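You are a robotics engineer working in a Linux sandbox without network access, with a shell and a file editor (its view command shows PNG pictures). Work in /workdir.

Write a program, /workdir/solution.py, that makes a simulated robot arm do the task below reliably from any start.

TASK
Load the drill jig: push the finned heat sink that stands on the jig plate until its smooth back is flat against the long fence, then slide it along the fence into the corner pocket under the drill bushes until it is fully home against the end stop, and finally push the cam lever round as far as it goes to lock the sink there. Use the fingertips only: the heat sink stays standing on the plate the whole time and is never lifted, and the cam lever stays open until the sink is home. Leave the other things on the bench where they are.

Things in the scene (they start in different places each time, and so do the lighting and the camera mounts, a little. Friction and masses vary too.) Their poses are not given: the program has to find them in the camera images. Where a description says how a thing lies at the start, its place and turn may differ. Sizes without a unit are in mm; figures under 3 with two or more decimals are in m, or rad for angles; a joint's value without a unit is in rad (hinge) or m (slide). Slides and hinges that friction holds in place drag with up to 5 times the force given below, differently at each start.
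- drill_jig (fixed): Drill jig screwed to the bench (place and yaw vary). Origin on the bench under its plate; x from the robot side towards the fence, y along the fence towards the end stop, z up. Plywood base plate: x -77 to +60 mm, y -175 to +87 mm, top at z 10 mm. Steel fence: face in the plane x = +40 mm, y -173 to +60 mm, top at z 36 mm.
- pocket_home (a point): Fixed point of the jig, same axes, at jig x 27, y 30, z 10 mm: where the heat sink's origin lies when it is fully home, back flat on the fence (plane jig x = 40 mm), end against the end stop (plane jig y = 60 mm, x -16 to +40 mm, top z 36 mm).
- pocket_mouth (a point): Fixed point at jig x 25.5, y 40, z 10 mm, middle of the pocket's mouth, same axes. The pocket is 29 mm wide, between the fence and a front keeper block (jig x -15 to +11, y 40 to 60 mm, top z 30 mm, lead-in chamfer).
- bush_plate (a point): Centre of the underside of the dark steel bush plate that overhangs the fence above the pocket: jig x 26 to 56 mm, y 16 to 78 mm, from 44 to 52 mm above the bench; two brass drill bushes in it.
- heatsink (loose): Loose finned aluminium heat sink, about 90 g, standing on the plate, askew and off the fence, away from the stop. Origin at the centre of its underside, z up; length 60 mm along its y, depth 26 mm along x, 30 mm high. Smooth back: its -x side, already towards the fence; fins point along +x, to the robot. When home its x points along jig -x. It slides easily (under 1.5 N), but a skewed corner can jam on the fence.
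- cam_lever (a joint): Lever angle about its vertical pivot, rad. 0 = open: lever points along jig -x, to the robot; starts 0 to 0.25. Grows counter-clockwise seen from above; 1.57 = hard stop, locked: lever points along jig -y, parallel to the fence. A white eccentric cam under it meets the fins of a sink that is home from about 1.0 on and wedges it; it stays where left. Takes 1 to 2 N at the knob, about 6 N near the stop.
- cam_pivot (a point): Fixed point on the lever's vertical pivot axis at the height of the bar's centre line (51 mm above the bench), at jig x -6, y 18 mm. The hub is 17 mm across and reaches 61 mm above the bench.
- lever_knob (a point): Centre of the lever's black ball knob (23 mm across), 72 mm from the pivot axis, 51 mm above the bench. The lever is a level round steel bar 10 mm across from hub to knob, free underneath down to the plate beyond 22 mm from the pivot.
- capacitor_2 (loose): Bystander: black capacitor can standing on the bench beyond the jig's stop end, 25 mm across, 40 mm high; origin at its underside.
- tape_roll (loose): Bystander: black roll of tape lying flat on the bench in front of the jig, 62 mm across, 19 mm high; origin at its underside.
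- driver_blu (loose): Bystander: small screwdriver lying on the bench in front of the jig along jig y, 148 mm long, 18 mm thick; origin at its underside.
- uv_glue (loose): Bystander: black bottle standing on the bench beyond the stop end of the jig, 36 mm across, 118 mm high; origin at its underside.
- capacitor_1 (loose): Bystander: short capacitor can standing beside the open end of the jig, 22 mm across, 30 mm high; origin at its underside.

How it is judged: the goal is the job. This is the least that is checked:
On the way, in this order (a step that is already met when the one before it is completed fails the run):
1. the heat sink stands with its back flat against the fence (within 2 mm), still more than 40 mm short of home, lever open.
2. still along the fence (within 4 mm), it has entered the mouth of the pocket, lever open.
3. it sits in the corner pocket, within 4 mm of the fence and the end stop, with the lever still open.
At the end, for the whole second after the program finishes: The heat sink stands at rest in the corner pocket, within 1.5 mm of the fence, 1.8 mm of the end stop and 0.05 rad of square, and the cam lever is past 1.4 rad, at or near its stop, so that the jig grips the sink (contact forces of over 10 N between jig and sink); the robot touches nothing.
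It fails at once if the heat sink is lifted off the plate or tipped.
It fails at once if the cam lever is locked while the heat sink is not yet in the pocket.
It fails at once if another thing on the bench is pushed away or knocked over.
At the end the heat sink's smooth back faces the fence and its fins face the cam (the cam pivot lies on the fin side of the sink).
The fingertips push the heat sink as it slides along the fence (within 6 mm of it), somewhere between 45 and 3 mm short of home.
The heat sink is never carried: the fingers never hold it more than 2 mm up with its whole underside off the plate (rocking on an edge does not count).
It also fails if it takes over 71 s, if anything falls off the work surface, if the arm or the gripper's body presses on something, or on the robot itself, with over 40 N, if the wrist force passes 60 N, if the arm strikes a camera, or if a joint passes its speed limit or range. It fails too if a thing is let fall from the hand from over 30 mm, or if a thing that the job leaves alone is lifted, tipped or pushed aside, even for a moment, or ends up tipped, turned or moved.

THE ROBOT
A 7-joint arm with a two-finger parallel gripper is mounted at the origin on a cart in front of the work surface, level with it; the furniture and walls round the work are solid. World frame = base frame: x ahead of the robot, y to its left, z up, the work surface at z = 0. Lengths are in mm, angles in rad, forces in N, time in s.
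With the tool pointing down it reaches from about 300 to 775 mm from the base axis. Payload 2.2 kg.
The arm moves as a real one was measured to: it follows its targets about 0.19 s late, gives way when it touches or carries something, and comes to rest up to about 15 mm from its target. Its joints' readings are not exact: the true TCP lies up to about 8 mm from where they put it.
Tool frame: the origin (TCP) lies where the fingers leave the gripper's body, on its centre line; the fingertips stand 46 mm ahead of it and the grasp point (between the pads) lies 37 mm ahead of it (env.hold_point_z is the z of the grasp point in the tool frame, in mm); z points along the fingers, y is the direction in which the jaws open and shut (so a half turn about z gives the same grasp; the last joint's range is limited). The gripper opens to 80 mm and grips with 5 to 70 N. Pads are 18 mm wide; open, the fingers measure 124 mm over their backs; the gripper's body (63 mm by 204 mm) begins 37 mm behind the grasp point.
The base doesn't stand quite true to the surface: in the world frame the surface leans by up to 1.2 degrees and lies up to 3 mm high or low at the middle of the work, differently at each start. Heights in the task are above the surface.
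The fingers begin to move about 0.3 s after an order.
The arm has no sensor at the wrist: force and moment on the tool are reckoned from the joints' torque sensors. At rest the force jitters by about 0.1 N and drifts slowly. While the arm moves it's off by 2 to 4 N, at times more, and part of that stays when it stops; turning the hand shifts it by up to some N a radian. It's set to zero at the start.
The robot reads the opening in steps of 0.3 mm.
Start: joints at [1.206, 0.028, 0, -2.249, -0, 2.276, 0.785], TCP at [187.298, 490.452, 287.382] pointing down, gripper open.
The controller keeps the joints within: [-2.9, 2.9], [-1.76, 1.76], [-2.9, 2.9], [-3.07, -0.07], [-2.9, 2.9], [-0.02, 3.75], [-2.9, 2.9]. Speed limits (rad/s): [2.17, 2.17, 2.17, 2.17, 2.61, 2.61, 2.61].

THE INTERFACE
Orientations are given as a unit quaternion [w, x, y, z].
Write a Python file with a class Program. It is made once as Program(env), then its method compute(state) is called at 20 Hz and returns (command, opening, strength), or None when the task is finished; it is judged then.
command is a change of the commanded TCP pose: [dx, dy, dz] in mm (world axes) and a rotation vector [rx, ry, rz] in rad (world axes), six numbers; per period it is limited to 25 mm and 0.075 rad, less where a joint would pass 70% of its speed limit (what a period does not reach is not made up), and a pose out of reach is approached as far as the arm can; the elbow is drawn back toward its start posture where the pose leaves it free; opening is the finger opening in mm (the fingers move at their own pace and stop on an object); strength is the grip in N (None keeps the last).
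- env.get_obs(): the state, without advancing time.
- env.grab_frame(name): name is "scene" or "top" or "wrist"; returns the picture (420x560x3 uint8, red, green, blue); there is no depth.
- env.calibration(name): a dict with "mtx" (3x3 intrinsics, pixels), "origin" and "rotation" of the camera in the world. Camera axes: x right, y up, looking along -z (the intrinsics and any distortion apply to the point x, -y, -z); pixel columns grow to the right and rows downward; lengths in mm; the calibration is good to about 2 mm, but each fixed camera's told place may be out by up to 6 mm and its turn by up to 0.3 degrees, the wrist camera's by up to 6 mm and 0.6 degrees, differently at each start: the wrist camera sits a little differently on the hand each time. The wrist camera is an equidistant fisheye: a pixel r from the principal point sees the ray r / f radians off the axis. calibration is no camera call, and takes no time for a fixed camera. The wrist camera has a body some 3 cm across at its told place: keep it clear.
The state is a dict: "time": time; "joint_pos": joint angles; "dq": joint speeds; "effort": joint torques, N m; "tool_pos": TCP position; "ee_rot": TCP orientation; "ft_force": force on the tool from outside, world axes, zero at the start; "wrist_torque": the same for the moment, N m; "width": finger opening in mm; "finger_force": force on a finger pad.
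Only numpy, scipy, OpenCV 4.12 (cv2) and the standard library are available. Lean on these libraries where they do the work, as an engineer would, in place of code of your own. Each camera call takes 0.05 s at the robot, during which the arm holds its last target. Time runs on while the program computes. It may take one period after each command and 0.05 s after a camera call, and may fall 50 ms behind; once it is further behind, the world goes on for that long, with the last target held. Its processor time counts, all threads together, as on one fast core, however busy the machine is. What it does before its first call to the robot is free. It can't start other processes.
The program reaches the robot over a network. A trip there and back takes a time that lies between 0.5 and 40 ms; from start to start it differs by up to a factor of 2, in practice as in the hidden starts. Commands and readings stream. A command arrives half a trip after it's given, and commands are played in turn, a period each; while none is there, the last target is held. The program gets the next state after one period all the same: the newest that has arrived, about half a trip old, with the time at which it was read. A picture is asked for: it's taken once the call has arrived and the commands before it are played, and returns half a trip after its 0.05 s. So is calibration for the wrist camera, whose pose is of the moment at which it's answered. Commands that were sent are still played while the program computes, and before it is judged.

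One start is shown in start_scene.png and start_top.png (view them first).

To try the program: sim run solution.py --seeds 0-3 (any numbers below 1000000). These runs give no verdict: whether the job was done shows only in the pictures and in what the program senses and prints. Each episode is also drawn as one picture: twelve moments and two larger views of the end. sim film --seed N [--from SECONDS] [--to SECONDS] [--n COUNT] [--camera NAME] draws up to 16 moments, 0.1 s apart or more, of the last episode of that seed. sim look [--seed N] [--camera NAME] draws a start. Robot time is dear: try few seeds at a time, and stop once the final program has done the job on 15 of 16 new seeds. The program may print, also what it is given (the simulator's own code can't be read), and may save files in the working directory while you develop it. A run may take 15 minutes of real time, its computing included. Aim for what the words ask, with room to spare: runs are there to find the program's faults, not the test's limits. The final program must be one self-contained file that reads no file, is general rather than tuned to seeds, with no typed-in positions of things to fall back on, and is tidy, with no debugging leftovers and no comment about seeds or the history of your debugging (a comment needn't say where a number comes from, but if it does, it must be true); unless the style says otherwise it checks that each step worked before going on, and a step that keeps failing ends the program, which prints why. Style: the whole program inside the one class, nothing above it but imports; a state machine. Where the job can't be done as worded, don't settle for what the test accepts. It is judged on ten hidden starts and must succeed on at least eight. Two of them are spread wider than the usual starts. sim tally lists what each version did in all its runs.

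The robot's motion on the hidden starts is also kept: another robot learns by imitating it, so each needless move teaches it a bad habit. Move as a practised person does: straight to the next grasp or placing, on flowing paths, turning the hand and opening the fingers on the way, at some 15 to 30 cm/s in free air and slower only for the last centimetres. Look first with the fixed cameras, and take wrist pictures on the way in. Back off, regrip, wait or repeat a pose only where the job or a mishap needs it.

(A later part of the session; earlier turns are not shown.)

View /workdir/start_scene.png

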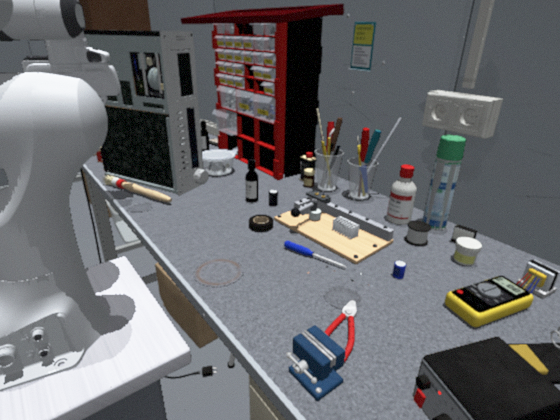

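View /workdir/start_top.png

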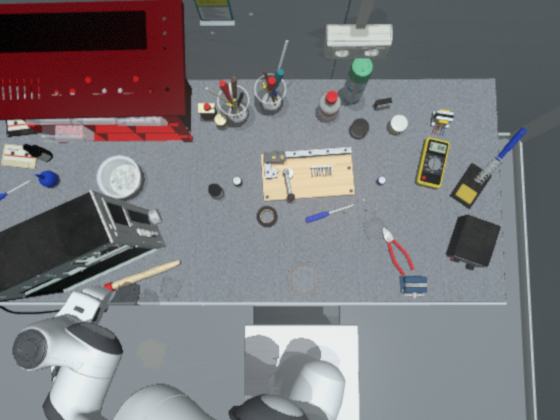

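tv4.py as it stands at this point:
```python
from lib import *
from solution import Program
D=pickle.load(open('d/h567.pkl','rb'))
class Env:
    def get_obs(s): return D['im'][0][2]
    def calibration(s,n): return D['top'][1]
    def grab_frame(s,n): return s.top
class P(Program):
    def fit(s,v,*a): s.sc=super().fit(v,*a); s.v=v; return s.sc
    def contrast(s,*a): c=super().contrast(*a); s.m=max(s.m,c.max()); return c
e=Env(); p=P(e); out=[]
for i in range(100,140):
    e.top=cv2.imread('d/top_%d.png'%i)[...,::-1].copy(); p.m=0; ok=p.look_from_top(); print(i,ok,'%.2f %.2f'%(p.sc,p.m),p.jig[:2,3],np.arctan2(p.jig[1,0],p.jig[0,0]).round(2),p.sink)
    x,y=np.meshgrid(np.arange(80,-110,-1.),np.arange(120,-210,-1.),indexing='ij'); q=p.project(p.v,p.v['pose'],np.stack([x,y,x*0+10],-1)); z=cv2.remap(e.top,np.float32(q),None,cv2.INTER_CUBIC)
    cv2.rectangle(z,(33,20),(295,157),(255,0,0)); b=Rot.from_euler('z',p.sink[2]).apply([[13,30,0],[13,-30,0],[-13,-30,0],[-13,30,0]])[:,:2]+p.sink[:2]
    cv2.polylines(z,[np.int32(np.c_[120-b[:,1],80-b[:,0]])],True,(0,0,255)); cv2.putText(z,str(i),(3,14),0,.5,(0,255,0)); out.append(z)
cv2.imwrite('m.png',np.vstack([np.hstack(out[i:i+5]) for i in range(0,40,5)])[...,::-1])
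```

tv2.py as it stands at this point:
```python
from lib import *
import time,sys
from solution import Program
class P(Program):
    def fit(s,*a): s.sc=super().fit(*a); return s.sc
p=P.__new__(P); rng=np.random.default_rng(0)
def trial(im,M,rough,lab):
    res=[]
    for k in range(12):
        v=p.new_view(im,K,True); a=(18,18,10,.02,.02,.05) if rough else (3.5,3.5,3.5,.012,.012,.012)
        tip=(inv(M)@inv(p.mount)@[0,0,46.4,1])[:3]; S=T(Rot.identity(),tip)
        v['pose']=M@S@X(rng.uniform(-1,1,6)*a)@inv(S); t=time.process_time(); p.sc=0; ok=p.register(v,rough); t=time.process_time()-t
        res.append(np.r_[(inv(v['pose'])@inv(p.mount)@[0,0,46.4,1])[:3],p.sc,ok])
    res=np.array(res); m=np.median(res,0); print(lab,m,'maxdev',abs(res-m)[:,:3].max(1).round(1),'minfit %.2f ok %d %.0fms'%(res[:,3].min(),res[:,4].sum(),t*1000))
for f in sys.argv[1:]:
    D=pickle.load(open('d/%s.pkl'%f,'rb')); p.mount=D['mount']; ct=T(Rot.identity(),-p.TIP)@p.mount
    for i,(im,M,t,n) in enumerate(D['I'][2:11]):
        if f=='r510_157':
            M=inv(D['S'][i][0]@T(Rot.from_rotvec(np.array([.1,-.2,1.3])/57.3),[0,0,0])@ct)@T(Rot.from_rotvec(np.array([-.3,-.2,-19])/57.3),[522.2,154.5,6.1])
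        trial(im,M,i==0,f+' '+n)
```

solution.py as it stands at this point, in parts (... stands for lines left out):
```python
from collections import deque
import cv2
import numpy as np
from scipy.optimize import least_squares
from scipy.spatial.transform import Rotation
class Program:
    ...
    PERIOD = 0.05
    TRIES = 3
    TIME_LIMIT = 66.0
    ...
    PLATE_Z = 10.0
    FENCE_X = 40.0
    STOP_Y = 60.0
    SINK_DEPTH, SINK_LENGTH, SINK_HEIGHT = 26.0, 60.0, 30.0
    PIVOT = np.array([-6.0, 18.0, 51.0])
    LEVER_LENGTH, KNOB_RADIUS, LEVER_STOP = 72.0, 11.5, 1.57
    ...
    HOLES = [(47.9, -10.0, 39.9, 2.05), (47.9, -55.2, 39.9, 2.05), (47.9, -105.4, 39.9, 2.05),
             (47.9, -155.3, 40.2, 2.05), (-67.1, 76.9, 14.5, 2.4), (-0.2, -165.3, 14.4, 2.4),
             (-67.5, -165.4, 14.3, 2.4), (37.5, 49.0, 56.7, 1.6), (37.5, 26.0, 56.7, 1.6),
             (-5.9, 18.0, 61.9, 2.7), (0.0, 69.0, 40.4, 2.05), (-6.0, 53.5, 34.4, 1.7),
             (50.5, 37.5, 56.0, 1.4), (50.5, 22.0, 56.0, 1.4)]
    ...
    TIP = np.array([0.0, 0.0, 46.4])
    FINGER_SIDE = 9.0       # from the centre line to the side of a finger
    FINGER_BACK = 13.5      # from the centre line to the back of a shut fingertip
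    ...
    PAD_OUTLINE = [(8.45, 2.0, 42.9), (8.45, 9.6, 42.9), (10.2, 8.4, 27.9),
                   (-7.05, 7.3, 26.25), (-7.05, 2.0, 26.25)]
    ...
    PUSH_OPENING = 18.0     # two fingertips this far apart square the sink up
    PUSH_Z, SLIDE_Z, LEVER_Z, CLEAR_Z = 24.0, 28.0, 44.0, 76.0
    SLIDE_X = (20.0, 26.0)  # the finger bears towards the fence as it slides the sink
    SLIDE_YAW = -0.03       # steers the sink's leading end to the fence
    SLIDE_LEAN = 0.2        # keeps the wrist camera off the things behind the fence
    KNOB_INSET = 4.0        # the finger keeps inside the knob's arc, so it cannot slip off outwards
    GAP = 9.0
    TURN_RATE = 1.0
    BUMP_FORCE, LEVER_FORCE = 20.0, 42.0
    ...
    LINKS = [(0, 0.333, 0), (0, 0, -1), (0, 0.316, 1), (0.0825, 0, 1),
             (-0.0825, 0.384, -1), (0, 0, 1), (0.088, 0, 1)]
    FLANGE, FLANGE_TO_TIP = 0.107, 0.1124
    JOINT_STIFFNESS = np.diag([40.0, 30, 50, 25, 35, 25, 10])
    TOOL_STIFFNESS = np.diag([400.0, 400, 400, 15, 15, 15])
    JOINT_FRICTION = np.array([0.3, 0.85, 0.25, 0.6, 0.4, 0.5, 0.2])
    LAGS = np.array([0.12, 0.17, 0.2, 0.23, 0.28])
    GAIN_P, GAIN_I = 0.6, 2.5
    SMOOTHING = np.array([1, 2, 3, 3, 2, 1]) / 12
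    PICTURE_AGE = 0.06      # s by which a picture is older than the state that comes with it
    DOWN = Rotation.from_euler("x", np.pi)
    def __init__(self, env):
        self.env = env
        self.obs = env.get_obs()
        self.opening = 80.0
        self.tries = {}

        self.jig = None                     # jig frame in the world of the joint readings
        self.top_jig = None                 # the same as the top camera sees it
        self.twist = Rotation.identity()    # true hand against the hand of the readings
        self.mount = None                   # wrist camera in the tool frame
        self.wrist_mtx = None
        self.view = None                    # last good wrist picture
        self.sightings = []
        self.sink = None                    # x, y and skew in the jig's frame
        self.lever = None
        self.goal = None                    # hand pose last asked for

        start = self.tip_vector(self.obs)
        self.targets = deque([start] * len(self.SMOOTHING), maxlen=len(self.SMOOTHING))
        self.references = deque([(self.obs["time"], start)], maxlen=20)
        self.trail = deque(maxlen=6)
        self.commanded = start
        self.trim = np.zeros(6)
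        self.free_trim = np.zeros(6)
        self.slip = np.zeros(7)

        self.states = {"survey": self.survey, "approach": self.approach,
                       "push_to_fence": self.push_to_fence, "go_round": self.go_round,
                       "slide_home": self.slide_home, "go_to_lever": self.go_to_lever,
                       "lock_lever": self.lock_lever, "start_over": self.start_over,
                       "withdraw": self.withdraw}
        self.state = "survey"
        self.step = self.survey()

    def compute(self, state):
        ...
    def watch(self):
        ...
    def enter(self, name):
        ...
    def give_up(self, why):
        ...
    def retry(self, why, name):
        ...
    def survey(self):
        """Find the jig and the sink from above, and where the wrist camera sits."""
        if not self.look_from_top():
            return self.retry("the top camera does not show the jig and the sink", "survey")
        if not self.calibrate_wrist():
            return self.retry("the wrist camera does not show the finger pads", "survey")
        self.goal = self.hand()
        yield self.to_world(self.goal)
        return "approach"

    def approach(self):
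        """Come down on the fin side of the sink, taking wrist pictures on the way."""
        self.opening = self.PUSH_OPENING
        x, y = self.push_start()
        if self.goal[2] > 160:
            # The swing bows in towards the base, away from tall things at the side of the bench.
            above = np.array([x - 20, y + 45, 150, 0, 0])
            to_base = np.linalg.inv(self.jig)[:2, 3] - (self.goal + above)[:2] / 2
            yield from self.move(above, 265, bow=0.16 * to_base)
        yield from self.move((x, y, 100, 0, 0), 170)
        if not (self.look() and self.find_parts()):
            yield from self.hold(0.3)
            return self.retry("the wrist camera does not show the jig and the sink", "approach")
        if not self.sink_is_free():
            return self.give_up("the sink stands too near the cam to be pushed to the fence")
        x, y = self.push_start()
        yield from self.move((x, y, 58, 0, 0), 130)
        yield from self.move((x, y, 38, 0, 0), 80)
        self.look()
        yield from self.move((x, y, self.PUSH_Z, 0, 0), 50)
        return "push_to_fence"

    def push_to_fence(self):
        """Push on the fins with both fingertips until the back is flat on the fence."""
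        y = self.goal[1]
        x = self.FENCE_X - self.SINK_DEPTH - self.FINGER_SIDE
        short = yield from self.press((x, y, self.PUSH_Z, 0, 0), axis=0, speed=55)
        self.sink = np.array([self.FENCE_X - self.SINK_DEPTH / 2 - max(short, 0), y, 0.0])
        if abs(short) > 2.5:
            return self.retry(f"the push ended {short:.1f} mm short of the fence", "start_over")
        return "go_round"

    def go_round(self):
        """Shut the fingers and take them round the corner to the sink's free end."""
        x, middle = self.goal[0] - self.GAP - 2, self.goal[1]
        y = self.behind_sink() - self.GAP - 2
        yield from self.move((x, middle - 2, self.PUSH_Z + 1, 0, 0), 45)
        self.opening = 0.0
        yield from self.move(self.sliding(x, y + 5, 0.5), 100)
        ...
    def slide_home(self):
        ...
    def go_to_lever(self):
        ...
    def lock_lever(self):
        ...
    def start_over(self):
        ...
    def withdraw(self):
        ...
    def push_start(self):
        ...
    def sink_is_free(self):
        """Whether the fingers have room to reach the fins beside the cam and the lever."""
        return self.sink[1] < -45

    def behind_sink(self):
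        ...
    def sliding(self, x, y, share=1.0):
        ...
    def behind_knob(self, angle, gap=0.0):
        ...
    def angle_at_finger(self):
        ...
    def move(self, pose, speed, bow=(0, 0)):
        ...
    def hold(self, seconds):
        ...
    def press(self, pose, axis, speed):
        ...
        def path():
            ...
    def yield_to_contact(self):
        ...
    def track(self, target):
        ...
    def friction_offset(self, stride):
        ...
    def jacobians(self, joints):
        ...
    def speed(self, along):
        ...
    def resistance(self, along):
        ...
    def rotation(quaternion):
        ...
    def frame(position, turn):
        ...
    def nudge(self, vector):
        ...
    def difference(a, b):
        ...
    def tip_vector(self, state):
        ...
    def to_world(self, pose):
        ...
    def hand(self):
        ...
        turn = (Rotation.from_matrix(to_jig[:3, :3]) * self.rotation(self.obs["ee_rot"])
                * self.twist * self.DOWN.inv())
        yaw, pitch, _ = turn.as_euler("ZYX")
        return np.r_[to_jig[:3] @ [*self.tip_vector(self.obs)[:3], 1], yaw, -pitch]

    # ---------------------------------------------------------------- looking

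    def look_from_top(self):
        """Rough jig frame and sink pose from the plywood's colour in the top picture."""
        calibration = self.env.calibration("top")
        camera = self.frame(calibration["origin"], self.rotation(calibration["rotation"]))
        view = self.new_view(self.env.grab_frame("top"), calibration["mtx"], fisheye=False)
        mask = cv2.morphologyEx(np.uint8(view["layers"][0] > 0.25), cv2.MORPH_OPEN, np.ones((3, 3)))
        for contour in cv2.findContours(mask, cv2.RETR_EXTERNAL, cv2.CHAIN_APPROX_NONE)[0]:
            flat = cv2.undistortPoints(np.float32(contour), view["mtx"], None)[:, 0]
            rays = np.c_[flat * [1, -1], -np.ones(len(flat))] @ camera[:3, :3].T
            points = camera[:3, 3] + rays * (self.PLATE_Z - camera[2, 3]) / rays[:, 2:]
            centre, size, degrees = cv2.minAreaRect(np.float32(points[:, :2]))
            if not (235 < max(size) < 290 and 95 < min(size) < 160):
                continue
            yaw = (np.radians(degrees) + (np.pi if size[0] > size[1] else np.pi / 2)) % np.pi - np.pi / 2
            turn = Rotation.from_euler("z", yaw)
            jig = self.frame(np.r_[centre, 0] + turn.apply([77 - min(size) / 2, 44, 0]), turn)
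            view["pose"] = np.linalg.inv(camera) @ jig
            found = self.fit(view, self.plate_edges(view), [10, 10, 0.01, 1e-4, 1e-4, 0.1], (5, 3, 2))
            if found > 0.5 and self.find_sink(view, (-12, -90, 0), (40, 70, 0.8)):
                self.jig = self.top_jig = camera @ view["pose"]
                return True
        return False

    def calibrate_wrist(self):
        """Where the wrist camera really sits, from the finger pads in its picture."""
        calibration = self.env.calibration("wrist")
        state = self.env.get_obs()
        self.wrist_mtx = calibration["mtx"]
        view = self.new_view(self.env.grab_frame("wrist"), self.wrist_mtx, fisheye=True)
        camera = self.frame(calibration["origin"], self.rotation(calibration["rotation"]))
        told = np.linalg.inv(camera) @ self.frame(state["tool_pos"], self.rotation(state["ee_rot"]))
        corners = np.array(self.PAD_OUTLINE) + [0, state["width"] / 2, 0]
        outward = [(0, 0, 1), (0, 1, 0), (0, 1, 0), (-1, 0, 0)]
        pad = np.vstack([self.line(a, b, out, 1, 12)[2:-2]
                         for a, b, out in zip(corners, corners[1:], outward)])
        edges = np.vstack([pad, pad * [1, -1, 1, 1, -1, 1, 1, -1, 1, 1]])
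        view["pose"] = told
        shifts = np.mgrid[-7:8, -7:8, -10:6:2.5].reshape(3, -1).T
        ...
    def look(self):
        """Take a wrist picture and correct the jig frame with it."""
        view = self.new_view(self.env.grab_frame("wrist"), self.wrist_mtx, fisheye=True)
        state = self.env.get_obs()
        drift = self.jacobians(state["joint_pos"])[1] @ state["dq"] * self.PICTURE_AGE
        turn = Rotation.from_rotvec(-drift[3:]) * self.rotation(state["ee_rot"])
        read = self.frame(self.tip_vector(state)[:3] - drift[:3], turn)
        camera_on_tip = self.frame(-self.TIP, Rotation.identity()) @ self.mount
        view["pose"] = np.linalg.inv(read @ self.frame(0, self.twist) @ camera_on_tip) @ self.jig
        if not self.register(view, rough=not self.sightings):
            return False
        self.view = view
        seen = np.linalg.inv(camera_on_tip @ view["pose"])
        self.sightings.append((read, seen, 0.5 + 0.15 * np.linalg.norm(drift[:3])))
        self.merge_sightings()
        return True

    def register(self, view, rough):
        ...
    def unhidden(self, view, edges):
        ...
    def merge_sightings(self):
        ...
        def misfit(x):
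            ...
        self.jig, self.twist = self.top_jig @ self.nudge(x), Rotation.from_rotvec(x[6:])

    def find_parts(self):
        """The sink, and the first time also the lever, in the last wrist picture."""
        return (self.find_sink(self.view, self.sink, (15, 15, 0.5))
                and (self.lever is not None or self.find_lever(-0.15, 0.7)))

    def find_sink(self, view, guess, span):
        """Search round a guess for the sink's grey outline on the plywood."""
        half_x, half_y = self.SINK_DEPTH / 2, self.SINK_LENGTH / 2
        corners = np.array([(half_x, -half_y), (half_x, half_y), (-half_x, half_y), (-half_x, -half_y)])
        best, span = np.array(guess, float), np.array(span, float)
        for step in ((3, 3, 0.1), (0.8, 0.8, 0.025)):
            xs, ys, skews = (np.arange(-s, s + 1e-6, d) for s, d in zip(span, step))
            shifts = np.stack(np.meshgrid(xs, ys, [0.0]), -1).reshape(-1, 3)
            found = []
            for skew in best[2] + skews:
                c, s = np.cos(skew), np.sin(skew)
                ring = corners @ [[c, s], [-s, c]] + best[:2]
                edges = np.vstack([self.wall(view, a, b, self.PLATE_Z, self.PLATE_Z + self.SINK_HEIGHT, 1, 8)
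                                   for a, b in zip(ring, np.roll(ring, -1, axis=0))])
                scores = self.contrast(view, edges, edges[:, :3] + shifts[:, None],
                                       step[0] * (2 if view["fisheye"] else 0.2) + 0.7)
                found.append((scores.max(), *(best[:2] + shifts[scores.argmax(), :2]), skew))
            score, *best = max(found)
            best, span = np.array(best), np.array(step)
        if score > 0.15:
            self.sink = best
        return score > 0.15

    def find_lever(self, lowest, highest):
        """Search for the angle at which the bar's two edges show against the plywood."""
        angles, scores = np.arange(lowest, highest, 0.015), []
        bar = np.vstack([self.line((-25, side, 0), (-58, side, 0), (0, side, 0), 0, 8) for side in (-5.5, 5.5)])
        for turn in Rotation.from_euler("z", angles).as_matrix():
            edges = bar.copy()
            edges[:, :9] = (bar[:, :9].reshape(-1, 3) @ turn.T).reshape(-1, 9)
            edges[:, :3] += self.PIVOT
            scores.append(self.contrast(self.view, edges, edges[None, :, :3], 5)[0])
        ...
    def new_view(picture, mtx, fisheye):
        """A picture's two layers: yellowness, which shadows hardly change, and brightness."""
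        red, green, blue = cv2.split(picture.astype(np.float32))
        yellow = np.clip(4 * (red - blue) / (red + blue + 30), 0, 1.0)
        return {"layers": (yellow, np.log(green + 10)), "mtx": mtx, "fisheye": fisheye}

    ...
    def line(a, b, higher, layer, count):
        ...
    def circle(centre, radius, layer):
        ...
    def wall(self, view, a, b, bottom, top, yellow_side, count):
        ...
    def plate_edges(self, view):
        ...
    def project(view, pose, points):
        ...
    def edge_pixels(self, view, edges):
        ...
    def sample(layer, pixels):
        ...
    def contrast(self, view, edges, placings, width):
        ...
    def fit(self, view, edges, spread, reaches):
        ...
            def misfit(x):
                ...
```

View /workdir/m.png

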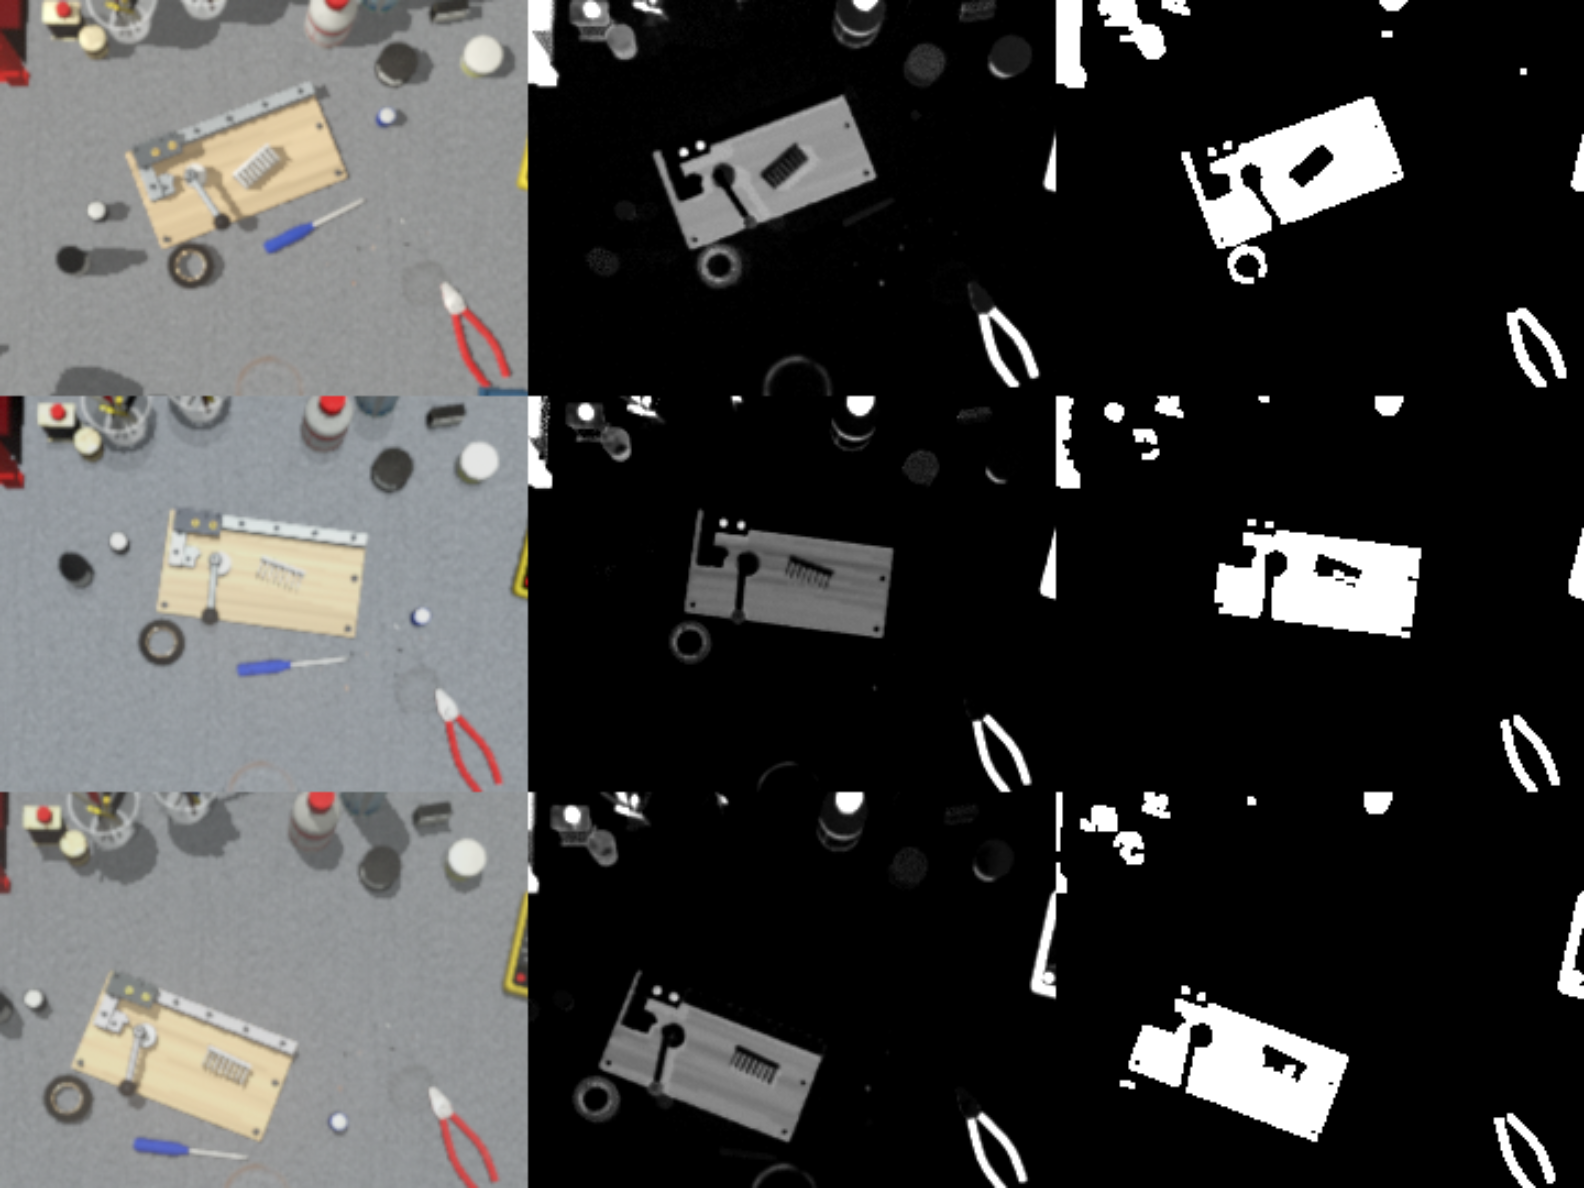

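```bash
cd /workdir; cat > ed4.py <<'E'
exec(open('edlib.py').read())
method('look_from_top','''
    def look_from_top(self):
        """Rough jig frame and sink pose from the plywood's colour in the top picture."""
        calibration = self.env.calibration("top")
        to_camera = np.linalg.inv(self.frame(calibration["origin"], self.rotation(calibration["rotation"])))
        view = self.new_view(self.env.grab_frame("top"), calibration["mtx"], fisheye=False)
        view["pose"] = to_camera @ self.find_plate(view, to_camera)
        found = self.fit(view, self.plate_edges(view), [10, 10, 0.01, 1e-4, 1e-4, 0.1], (5, 3, 2))
        if found < 0.45 or not self.find_sink(view, (-15, -90, 0), (45, 66, 0.9)):
            return False
        self.jig = self.top_jig = np.linalg.inv(to_camera) @ view["pose"]
        return True

    def find_plate(self, view, to_camera):
        """The jig frame at which the bare plywood best matches a map of the arm's reach."""
        cell, half = 5.0, 32
        xs, ys = np.meshgrid(np.arange(150, 950, cell), np.arange(-600, 600, cell), indexing="ij")
        points = np.dstack([xs, ys, np.full_like(xs, self.PLATE_Z)])
        chart = np.minimum(self.sample(view["layers"][0], self.project(view, to_camera, points)), 0.3)
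        grid = cell * np.dstack(np.mgrid[-half:half + 1, -half:half + 1, 0:1][..., 0])
        middle = np.array([-18.5, -44.0, 0.0])
        found = []
        for yaw in np.arange(-0.9, 0.91, 0.05):
            x, y, _ = np.moveaxis(abs(grid @ Rotation.from_euler("z", yaw).as_matrix()), -1, 0)
            outside = np.maximum(x - 58.5, y - 131)
            plate, border = outside < 0, (outside >= 0) & (outside < 20)
            template = np.float32(plate / plate.sum() - border / border.sum())
            _, score, _, (column, row) = cv2.minMaxLoc(cv2.matchTemplate(chart, template, cv2.TM_CCORR))
            found.append((score, yaw, row + half, column + half))
        _, yaw, row, column = max(found)
        turn = Rotation.from_euler("z", yaw)
        return self.frame(points[row, column] * [1, 1, 0] - turn.apply(middle), turn)
''')
rep("yellow = np.clip(4 * (red - blue) / (red + blue + 30), 0, 1.0)","yellow = np.clip(4 * (np.minimum(red, 1.3 * green) - blue) / (red + blue + 30), -0.1, 1.0)")
method('find_sink','''
    def find_sink(self, view, guess, span):
        """Search round a guess for the sink's grey outline on the plywood."""
        best, span = np.array(guess, float), np.array(span, float)
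        scale = view["mtx"][0, 0] / np.linalg.norm(view["pose"][:3] @ [*best[:2], self.PLATE_Z, 1])
        fin_gap = np.ones((2 * round(3.5 * scale) + 1,) * 2)
        view = dict(view, layers=[cv2.morphologyEx(view["layers"][0], cv2.MORPH_OPEN, fin_gap)])
        half_x, half_y = self.SINK_DEPTH / 2, self.SINK_LENGTH / 2
        corners = np.array([(half_x, -half_y), (half_x, half_y), (-half_x, half_y), (-half_x, -half_y)])
        heights = self.PLATE_Z, self.PLATE_Z + self.SINK_HEIGHT
        for step in ((3, 3, 0.1), (1, 1, 0.033)):
            xs, ys, skews = (np.arange(-s, s + 1e-6, d) for s, d in zip(span, step))
            shifts = np.stack(np.meshgrid(xs, ys, [0.0]), -1).reshape(-1, 3)
            found = []
            for skew in best[2] + skews:
                c, s = np.cos(skew), np.sin(skew)
                ring = corners @ [[c, s], [-s, c]] + best[:2]
                edges = np.vstack([self.wall(view, a, b, *heights, 1, 8)
                                   for a, b in zip(ring, np.roll(ring, -1, axis=0))])
                scores = self.contrast(view, edges, edges[:, :3] + shifts[:, None], step[0] * scale + 0.7)
                found.append((scores.max(), *(best[:2] + shifts[scores.argmax(), :2]), skew))
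            score, *best = max(found)
            best, span = np.array(best), np.minimum(span, step)
        if score > 0.1:
            self.sink = best
        return score > 0.1
''')
method('push_to_fence','''
    def push_to_fence(self):
        """Push on the fins with both fingertips until the back is flat on the fence."""
        x = self.FENCE_X - self.SINK_DEPTH - self.FINGER_SIDE
        short = yield from self.press((x, self.goal[1], self.PUSH_Z, 0, 0), axis=0, speed=55)
        self.sink = np.array([self.FENCE_X - self.SINK_DEPTH / 2 - max(short, 0), self.fin_middle(), 0.0])
        if abs(short) > 2.5:
            return self.retry(f"the push ended {short:.1f} mm short of the fence", "start_over")
        if self.view is not None:
            self.find_sink(self.view, self.sink, (0, 12, 0))
        return "go_round"
''')
method('push_start','''
    def fin_middle(self):
        """y of the middle of the sink's fin side."""
        return self.sink[1] - self.SINK_DEPTH / 2 * np.sin(self.sink[2])

    def push_start(self):
        """Fingertip x and y facing the fins, clear of the nearest corner and of the lever."""
        x, _, skew = self.sink
        extent = self.SINK_DEPTH / 2 * np.cos(skew) + self.SINK_LENGTH / 2 * abs(np.sin(skew))
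        nearest = min(x, self.FENCE_X - extent) - extent
        return nearest - self.FINGER_SIDE - self.GAP, min(self.fin_middle(), -50)
''')
rep("return self.sink[1] < -45","return self.sink[1] < -36")
rep("# last good wrist picture","# last wrist picture, if the jig was found in it")
rep("""        if not self.register(view, rough=not self.sightings):
            return False
        self.view = view
""","""        self.view = view if self.register(view, rough=not self.sightings) else None
        if self.view is None:
            return False
""")
open('solution.py','w').write(s)
E
python3 ed4.py; python3 tv4.py | awk '{printf "%s %s %s %s | ",$1,$2,$3,$4} NR%5==0{print ""}'; cat > tv5.py <<'E'
exec(open('tv2.py').read().split('for f in sys')[0])
class P2(P):
    def contrast(s,*a): c=super().contrast(*a); s.m=max(s.m,c.max()); return c
p=P2.__new__(P2)
for f in sys.argv[1:]:
    D=pickle.load(open('d/%s.pkl'%f,'rb')); p.mount=D['mount']
    for i,(im,M,t,n) in enumerate(D['I'][2:5]):
        v=p.new_view(im,K,True); v['pose']=M; p.m=0; ok=p.register(v,i==0); tip=(inv(v['pose'])@inv(p.mount)@[0,0,46.4,1])[:3]; p.m=0; t=time.process_time()
        if i==0: p.find_sink(v,(tip[0]+50,tip[1]-40,0),(15,15,.5)); print(f,p.sc,p.sink,'%.2f'%p.m,'mid %.1f'%p.fin_middle(),time.process_time()-t)
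        if i==2: p.find_sink(v,(27,tip[1],0),(0,12,0)); print('   fence',p.sc,p.sink,'%.2f'%p.m,tip)
E
python3 tv5.py r596_66 r583_109 r542_34
```

View /workdir/m.png

```text
100 True 0.85 0.33 | 101 True 0.99 0.37 | 102 True 0.96 0.43 | 103 True 0.98 0.27 | 104 True 0.83 0.36 | 
105 True 0.95 0.26 | 106 True 0.80 0.44 | 107 True 0.98 0.39 | 108 True 0.77 0.47 | 109 True 0.74 0.37 | 
110 True 0.85 0.48 | 111 True 0.67 0.49 | 112 True 0.85 0.39 | 113 True 0.98 0.33 | 114 True 0.90 0.35 | 
115 True 0.96 0.33 | 116 True 0.72 0.28 | 117 True 0.98 0.45 | 118 True 0.98 0.28 | 119 True 0.98 0.40 | 
120 True 0.98 0.32 | 121 True 0.98 0.37 | 122 True 0.72 0.43 | 123 True 0.85 0.44 | 124 True 0.97 0.34 | 
125 True 0.87 0.30 | 126 True 0.71 0.35 | 127 True 0.84 0.42 | 128 True 0.77 0.43 | 129 True 0.83 0.43 | 
130 True 0.98 0.32 | 131 True 0.99 0.41 | 132 True 0.98 0.47 | 133 True 0.98 0.45 | 134 True 0.74 0.46 | 
135 True 1.00 0.47 | 136 True 0.98 0.21 | 137 True 0.76 0.29 | 138 True 0.98 0.35 | 139 True 0.98 0.33 | 
r596_66 0.9534883720930233 [ -18.91 -103.71    0.47] 0.64 mid -109.6 0.01654059699999988
   fence 0.8 [  27.   -109.74    0.  ] 0.36 [   4.63 -105.74   25.21]
r583_109 0.8235294117647058 [ -44.06 -135.24   -0.14] 0.48 mid -133.5 0.01040378800000008
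   fence 0.9361702127659575 [  27.   -132.25    0.  ] 0.19 [   4.74 -128.25   25.71]
r542_34 0.7079646017699115 [ -22.26 -106.72    0.46] 0.53 mid -112.6 0.010072979999999898
   fence 0.7931034482758621 [  27.   -113.89    0.  ] 0.34 [   4.78 -112.89   25.09]
```

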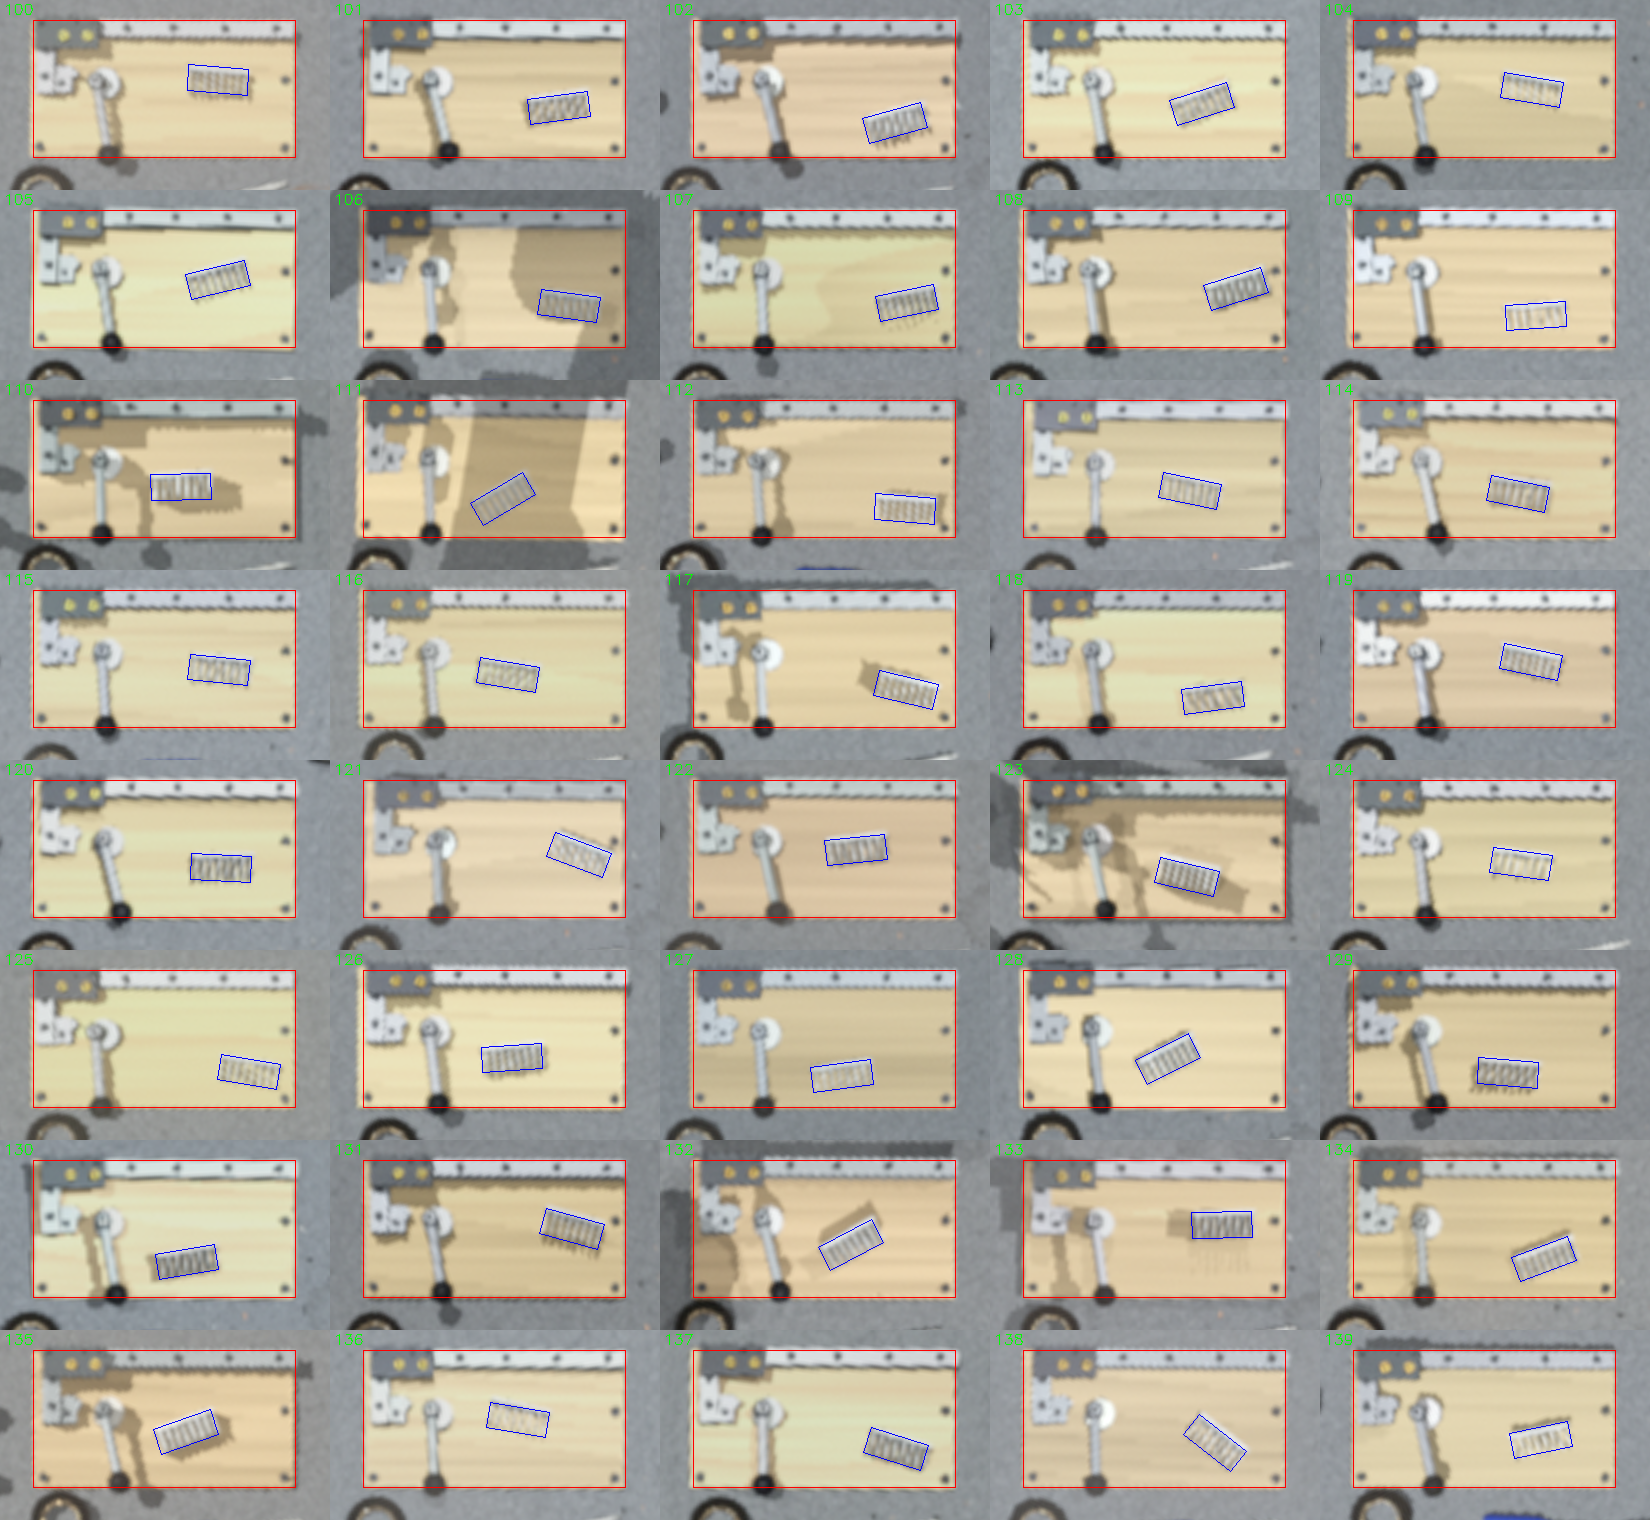

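```bash
cd /workdir; cat solution.py tail.py > dev.py; for s in 111 138 136 126 100; do sim run dev.py --seeds $s > d/log_$s.txt & done; wait; cat d/log_{111,138,136,126,100}.txt | cut -c1-170
```

```text
seed 111: ran (17.1 s, 0.12 s of it while the program computed)
  peaks (forces smoothed over 0.04 s; joint_speed as a share of its limit): {'wrist_N': 15.81, 'joint_speed': 0.42}
  printed:
    0.25 -> approach [-327.12  485.14  237.96    1.08   -0.01] sink [-39.   -56.     0.53] lever None F [0.2 0.  0.3]
    2.75 look approach seen [-110.3  -32.2  137.6] sp 2.3 fit 0.87 jig [581.4  56.2   7.4] [-0.7 -0.5  7.8] tw [ 0.4 -0.2  1. ]
       lever seen True 0.05999999999999981 finger 0.6609882654232038
    3.41 look approach seen [-84.  -62.8  69.9] sp 1.6 fit 0.94 jig [580.8  55.3   6.6] [-0.8 -0.5  7.8] tw [ 0.4 -0.3  1.1]
    3.77 -> push_to_fence [-84.77 -62.99  37.95   0.    -0.  ] sink [-41.   -57.     0.53] lever 0.06 F [-0.9 -2.6 -0.2]
    6.02 look push_to_fence seen [  4.8 -62.4  25.6] sp 0.5 fit 0.81 jig [580.4  53.9   4.7] [-0.8 -0.5  7.7] tw [ 0.4 -0.5  1.2]
    6.02 -> go_round [  4.76 -62.5   25.47  -0.    -0.01] sink [ 26.76 -66.58   0.  ] lever 0.06 F [-4.9 -2.8  1.7]
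    7.28 -> slide_home [   0.16 -121.81   29.75   -0.02    0.13] sink [ 26.76 -66.58   0.  ] lever 0.06 F [-0.5 -2.7  0.6]
    10.22 look slide_home seen [ 24.6 -13.3  27.2] sp 0.5 fit 0.98 jig [580.6  55.1   5.3] [-0.8 -0.6  7.9] tw [ 0.4 -0.4  1.1]
    10.22 -> go_to_lever [ 24.7  -13.16  27.3   -0.03   0.2 ] sink [26.76 30.34  0.  ] lever 0.06 F [-1.8 -6.8  1.8]
    11.98 -> lock_lever [-72.46  46.03  72.48   0.06   0.  ] sink [26.76 30.34  0.  ] lever 0.06 F [-0.1 -2.5  1.5]
    14.73 look lock_lever seen [-31.5 -55.5  42.9] sp 0.5 fit 0.94 jig [580.6  54.8   5.2] [-0.9 -0.8  7.8] tw [ 0.3 -0.2  1.3]
       lever seen True 1.5799999999999996 finger 1.563057190514306
    The sink is home and the lever is locked at 1.58 rad.
    14.99 -> withdraw [-32.47 -55.55  42.55   1.65   0.01] sink [26.76 30.34  0.  ] lever 1.58 F [-2.   0.1  1.4]
    15.79 -> done [-42.75 -50.78 103.17   1.58  -0.  ] sink [26.76 30.34  0.  ] lever 1.58 F [ 1.9 -0.   2.4]
    saved r574_51
seed 111 drawn, picture: /workdir/pics/film_12_111.png
1 run
seed 138: ran (17.4 s, 0.07 s of it while the program computed)
  peaks (forces smoothed over 0.04 s; joint_speed as a share of its limit): {'wrist_N': 14.88, 'joint_speed': 0.42}
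  printed:
    0.25 -> approach [-182.93  566.28  237.95    0.85   -0.01] sink [ -32.   -104.     -0.67] lever None F [ 0.  -0.1  0. ]
    3.00 look approach seen [-104.3  -61.4  143. ] sp 2.3 fit 0.97 jig [561.2  26.2   2.6] [-0.5 -0.2 20.7] tw [ 0.3 -0.1  0.6]
       lever seen True 0.014999999999999847 finger 0.8739694517287689
    3.61 look approach seen [-79.2 -94.2  67.5] sp 1.6 fit 0.94 jig [561.3  25.2   1.7] [-0.5 -0.2 20.7] tw [ 0.3 -0.   0.6]
    3.97 -> push_to_fence [-79.45 -93.34  38.52   0.    -0.  ] sink [ -33.   -102.     -0.67] lever 0.01 F [-0.4 -3.   0.8]
    6.12 look push_to_fence seen [  4.5 -93.7  25.2] sp 0.5 fit 0.80 jig [561.1  24.4   0.1] [-0.6 -0.2 20.7] tw [ 0.3 -0.2  0.7]
    6.12 -> go_round [  4.53 -93.69  25.15   0.    -0.01] sink [ 26.53 -87.94   0.  ] lever 0.01 F [-3.2 -3.8  1.7]
    7.28 -> slide_home [  -2.39 -143.31   30.26   -0.02    0.13] sink [ 26.53 -87.94   0.  ] lever 0.01 F [-0.7 -2.8 -0.9]
    10.47 look slide_home seen [ 23.7 -13.   27.8] sp 0.5 fit 0.98 jig [562.   25.9   0.5] [-0.5 -0.3 20.6] tw [ 0.2 -0.2  0.8]
    10.47 -> go_to_lever [ 23.82 -12.82  27.77  -0.03   0.2 ] sink [26.53 30.68  0.  ] lever 0.01 F [ 0.3 -6.6  0.3]
    12.23 -> lock_lever [-71.67  48.81  72.54   0.01   0.  ] sink [26.53 30.68  0.  ] lever 0.01 F [ 0.5 -3.1 -0.1]
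    15.03 look lock_lever seen [-31.9 -54.1  42.1] sp 0.5 fit 0.87 jig [561.9  25.6   0.5] [-0.8 -0.5 20.6] tw [-0.  -0.   0.8]
       lever seen True 1.5874999999999997 finger 1.5588903478982572
    The sink is home and the lever is locked at 1.59 rad.
    15.29 -> withdraw [-33.   -53.97  41.65   1.65   0.01] sink [26.53 30.68  0.  ] lever 1.59 F [-1.8  0.3  0.9]
    16.09 -> done [-42.17 -50.1  103.09   1.58  -0.01] sink [26.53 30.68  0.  ] lever 1.59 F [-0.4 -1.5  0.5]
    saved r556_23
seed 138 drawn, picture: /workdir/pics/film_13_138.png
1 run
seed 136: ran (15.94 s, 0.11 s of it while the program computed)
  peaks (forces smoothed over 0.04 s; joint_speed as a share of its limit): {'wrist_N': 17.65, 'joint_speed': 0.41}
  printed:
    0.23 -> approach [-441.63  401.5   237.98    1.3    -0.01] sink [ -9.   -68.    -0.23] lever None F [-0.1  0.1  0.2]
    2.78 look approach seen [-67.4 -22.2 139.2] sp 2.3 fit 0.97 jig [590.1  36.6   3.9] [ 0.  -0.5 -5.3] tw [-0.  -0.3  0.7]
       lever seen True 0.037499999999999825 finger 0.8994025142033062
    3.46 look approach seen [-45.9 -67.5  69.5] sp 1.6 fit 0.97 jig [589.   35.8   2.9] [-0.  -0.5 -5.4] tw [-0.  -0.3  0.8]
    3.83 -> push_to_fence [-45.55 -60.54  37.76   0.    -0.  ] sink [ -9.   -66.    -0.24] lever 0.04 F [ 0.7  0.8 -0.3]
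    5.38 look push_to_fence seen [  4.7 -62.8  25.1] sp 0.5 fit 0.80 jig [588.5  35.7   1.7] [-0.  -0.5 -5.4] tw [-0.  -0.4  0.8]
    5.38 -> go_round [  4.61 -62.83  24.95   0.    -0.01] sink [ 26.61 -61.97   0.  ] lever 0.04 F [-4.3  0.9  1.7]
    6.59 -> slide_home [   0.68 -117.83   28.99   -0.03    0.13] sink [ 26.61 -61.97   0.  ] lever 0.04 F [ 1.1 -0.7  0.1]
    8.99 look slide_home seen [ 25.5 -13.5  27.4] sp 0.5 fit 0.98 jig [588.6  36.8   2.3] [ 0.1 -0.6 -5.1] tw [ 0.  -0.4  0.6]
    8.99 -> go_to_lever [ 25.52 -13.28  27.5   -0.03   0.2 ] sink [26.61 30.22  0.  ] lever 0.04 F [-0.9 -3.5  0.1]
    10.76 -> lock_lever [-71.72  48.18  72.58   0.04   0.  ] sink [26.61 30.22  0.  ] lever 0.04 F [ 0.8  0.3 -0.3]
    13.56 look lock_lever seen [-31.8 -56.8  42.9] sp 0.5 fit 0.94 jig [589.   36.7   2.2] [-0.  -0.8 -5.4] tw [-0.  -0.1  0.9]
       lever seen True 1.5799999999999998 finger 1.5605823672876427
    The sink is home and the lever is locked at 1.58 rad.
    13.82 -> withdraw [-32.6  -56.85  42.41   1.66   0.  ] sink [26.61 30.22  0.  ] lever 1.58 F [-4.7 -2.   1. ]
    14.62 -> done [-41.84 -51.27 104.29   1.57  -0.  ] sink [26.61 30.22  0.  ] lever 1.58 F [ 0.8 -1.5  1.3]
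    saved r587_47
seed 136 drawn, picture: /workdir/pics/film_11_136.png
1 run
seed 126: ran (16.56 s, 0.08 s of it while the program computed)
  peaks (forces smoothed over 0.04 s; joint_speed as a share of its limit): {'wrist_N': 14.13, 'joint_speed': 0.41}
  printed:
    0.26 -> approach [-212.44  498.98  237.97    0.82   -0.01] sink [-28.   -63.     0.07] lever None F [0.2 0.2 0.1]
    2.71 look approach seen [-87.9 -28.4 139.8] sp 2.3 fit 0.57 jig [578.8 108.6   4.7] [-0.7 -0.4 22.6] tw [ 0.4 -0.1  0.9]
       lever seen True 0.11999999999999973 finger 0.7774906205802865
    3.37 look approach seen [-62.7 -68.1  67.6] sp 1.4 fit 0.93 jig [576.9 108.3   2.9] [-0.9 -0.4 22.6] tw [ 0.5 -0.2  1.1]
    3.73 -> push_to_fence [-64.1  -67.87  40.14  -0.    -0.  ] sink [-31.   -66.     0.13] lever 0.12 F [-0.7 -0.8  1.9]
    5.62 look push_to_fence seen [  4.8 -67.4  24.8] sp 0.5 fit 0.80 jig [576.5 107.5   1.7] [-1.  -0.4 22.6] tw [ 0.6 -0.4  1.1]
    5.62 -> go_round [  4.81 -67.41  24.68  -0.    -0.01] sink [ 26.81 -62.71   0.  ] lever 0.12 F [-3.9 -2.6  2.3]
    6.83 -> slide_home [  -0.93 -118.18   29.95   -0.02    0.13] sink [ 26.81 -62.71   0.  ] lever 0.12 F [-1.8 -1.9  0.6]
    9.78 look slide_home seen [ 23.7 -13.1  27.7] sp 0.5 fit 0.98 jig [576.8 108.8   2.1] [-0.9 -0.6 22.6] tw [ 0.6 -0.4  1.2]
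    9.78 -> go_to_lever [ 23.84 -12.84  27.72  -0.03   0.2 ] sink [26.81 30.66  0.  ] lever 0.12 F [-1.5 -4.1  1.2]
    11.49 -> lock_lever [-74.01  41.88  72.16   0.11   0.  ] sink [26.81 30.66  0.  ] lever 0.12 F [-1.2 -0.5  1.8]
    14.19 look lock_lever seen [-31.7 -54.3  42.4] sp 0.5 fit 0.82 jig [576.8 108.5   2.1] [-1.1 -0.8 22.5] tw [ 0.4 -0.1  1.3]
       lever seen True 1.5874999999999997 finger 1.5607996434842826
    The sink is home and the lever is locked at 1.59 rad.
    14.45 -> withdraw [-32.64 -54.16  42.05   1.65   0.01] sink [26.81 30.66  0.  ] lever 1.59 F [-2.3 -1.   1.3]
    15.25 -> done [-42.28 -50.6  103.16   1.59  -0.  ] sink [26.81 30.66  0.  ] lever 1.59 F [-0.4  1.2  2.9]
    saved r572_108
seed 126 drawn, picture: /workdir/pics/film_10_126.png
1 run
seed 100: ran (15.96 s, 0.25 s of it while the program computed)
  peaks (forces smoothed over 0.04 s; joint_speed as a share of its limit): {'wrist_N': 16.91, 'joint_speed': 0.42}
  printed:
    0.33 -> approach [-411.78  247.39  237.96    1.57   -0.01] sink [ -1.   -97.    -0.07] lever None F [-0.1  0.  -0.1]
    2.53 look approach seen [-63.6 -70.9 138.8] sp 2.3 fit 0.49 jig [496.8 117.7   2.8] [  0.1   0.1 -20.5] tw [-0.   0.   0.8]
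       lever seen True 0.14999999999999972 finger 1.2185046887768323
    3.25 look approach seen [-30.9 -99.6  72.1] sp 1.8 fit 0.86 jig [494.2 119.5   2.1] [ -0.   -0.  -20.5] tw [ 0.1 -0.2  1. ]
    3.62 -> push_to_fence [-35.72 -94.34  35.88  -0.    -0.  ] sink [ -4.  -96.   -0.1] lever 0.15 F [-3.8  1.8  2.4]
    4.97 look push_to_fence seen [  4.7 -94.5  23.3] sp 0.5 fit 0.76 jig [492.9 119.6   2.1] [ -0.1  -0.1 -20.5] tw [ 0.1 -0.3  1.1]
    4.97 -> go_round [  4.56 -94.54  23.28   0.    -0.01] sink [ 26.56 -95.68   0.  ] lever 0.15 F [-8.8  4.1  4.9]
    6.22 -> slide_home [   0.67 -149.75   28.87   -0.03    0.13] sink [ 26.56 -95.68   0.  ] lever 0.15 F [-4.2  3.8  1.1]
    9.18 look slide_home seen [ 27.  -13.5  27.1] sp 0.5 fit 1.00 jig [492.9 120.7   2.5] [ -0.1  -0.1 -20.2] tw [ 0.1 -0.2  0.9]
    9.18 -> go_to_lever [ 26.93 -13.39  27.12  -0.03   0.2 ] sink [26.56 30.11  0.  ] lever 0.15 F [-5.3 -1.2  2.3]
    10.93 -> lock_lever [-74.93  40.15  72.19   0.15   0.01] sink [26.56 30.11  0.  ] lever 0.15 F [-4.   1.7  1.7]
    13.58 look lock_lever seen [-31.7 -53.3  43.2] sp 0.5 fit 0.88 jig [493.4 120.7   2.8] [ -0.1  -0.4 -20.4] tw [0.1 0.  1.1]
       lever seen True 1.5799999999999996 finger 1.5592807104733186
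    The sink is home and the lever is locked at 1.58 rad.
    13.85 -> withdraw [-32.61 -53.02  43.47   1.66   0.  ] sink [26.56 30.11  0.  ] lever 1.58 F [-0.6  0.5  0.4]
    14.65 -> done [-41.38 -51.14 102.78   1.58   0.  ] sink [26.56 30.11  0.  ] lever 1.58 F [ 0.4 -0.7  0.9]
    saved r484_112
seed 100 drawn, picture: /workdir/pics/film_9_100.png
1 run
```

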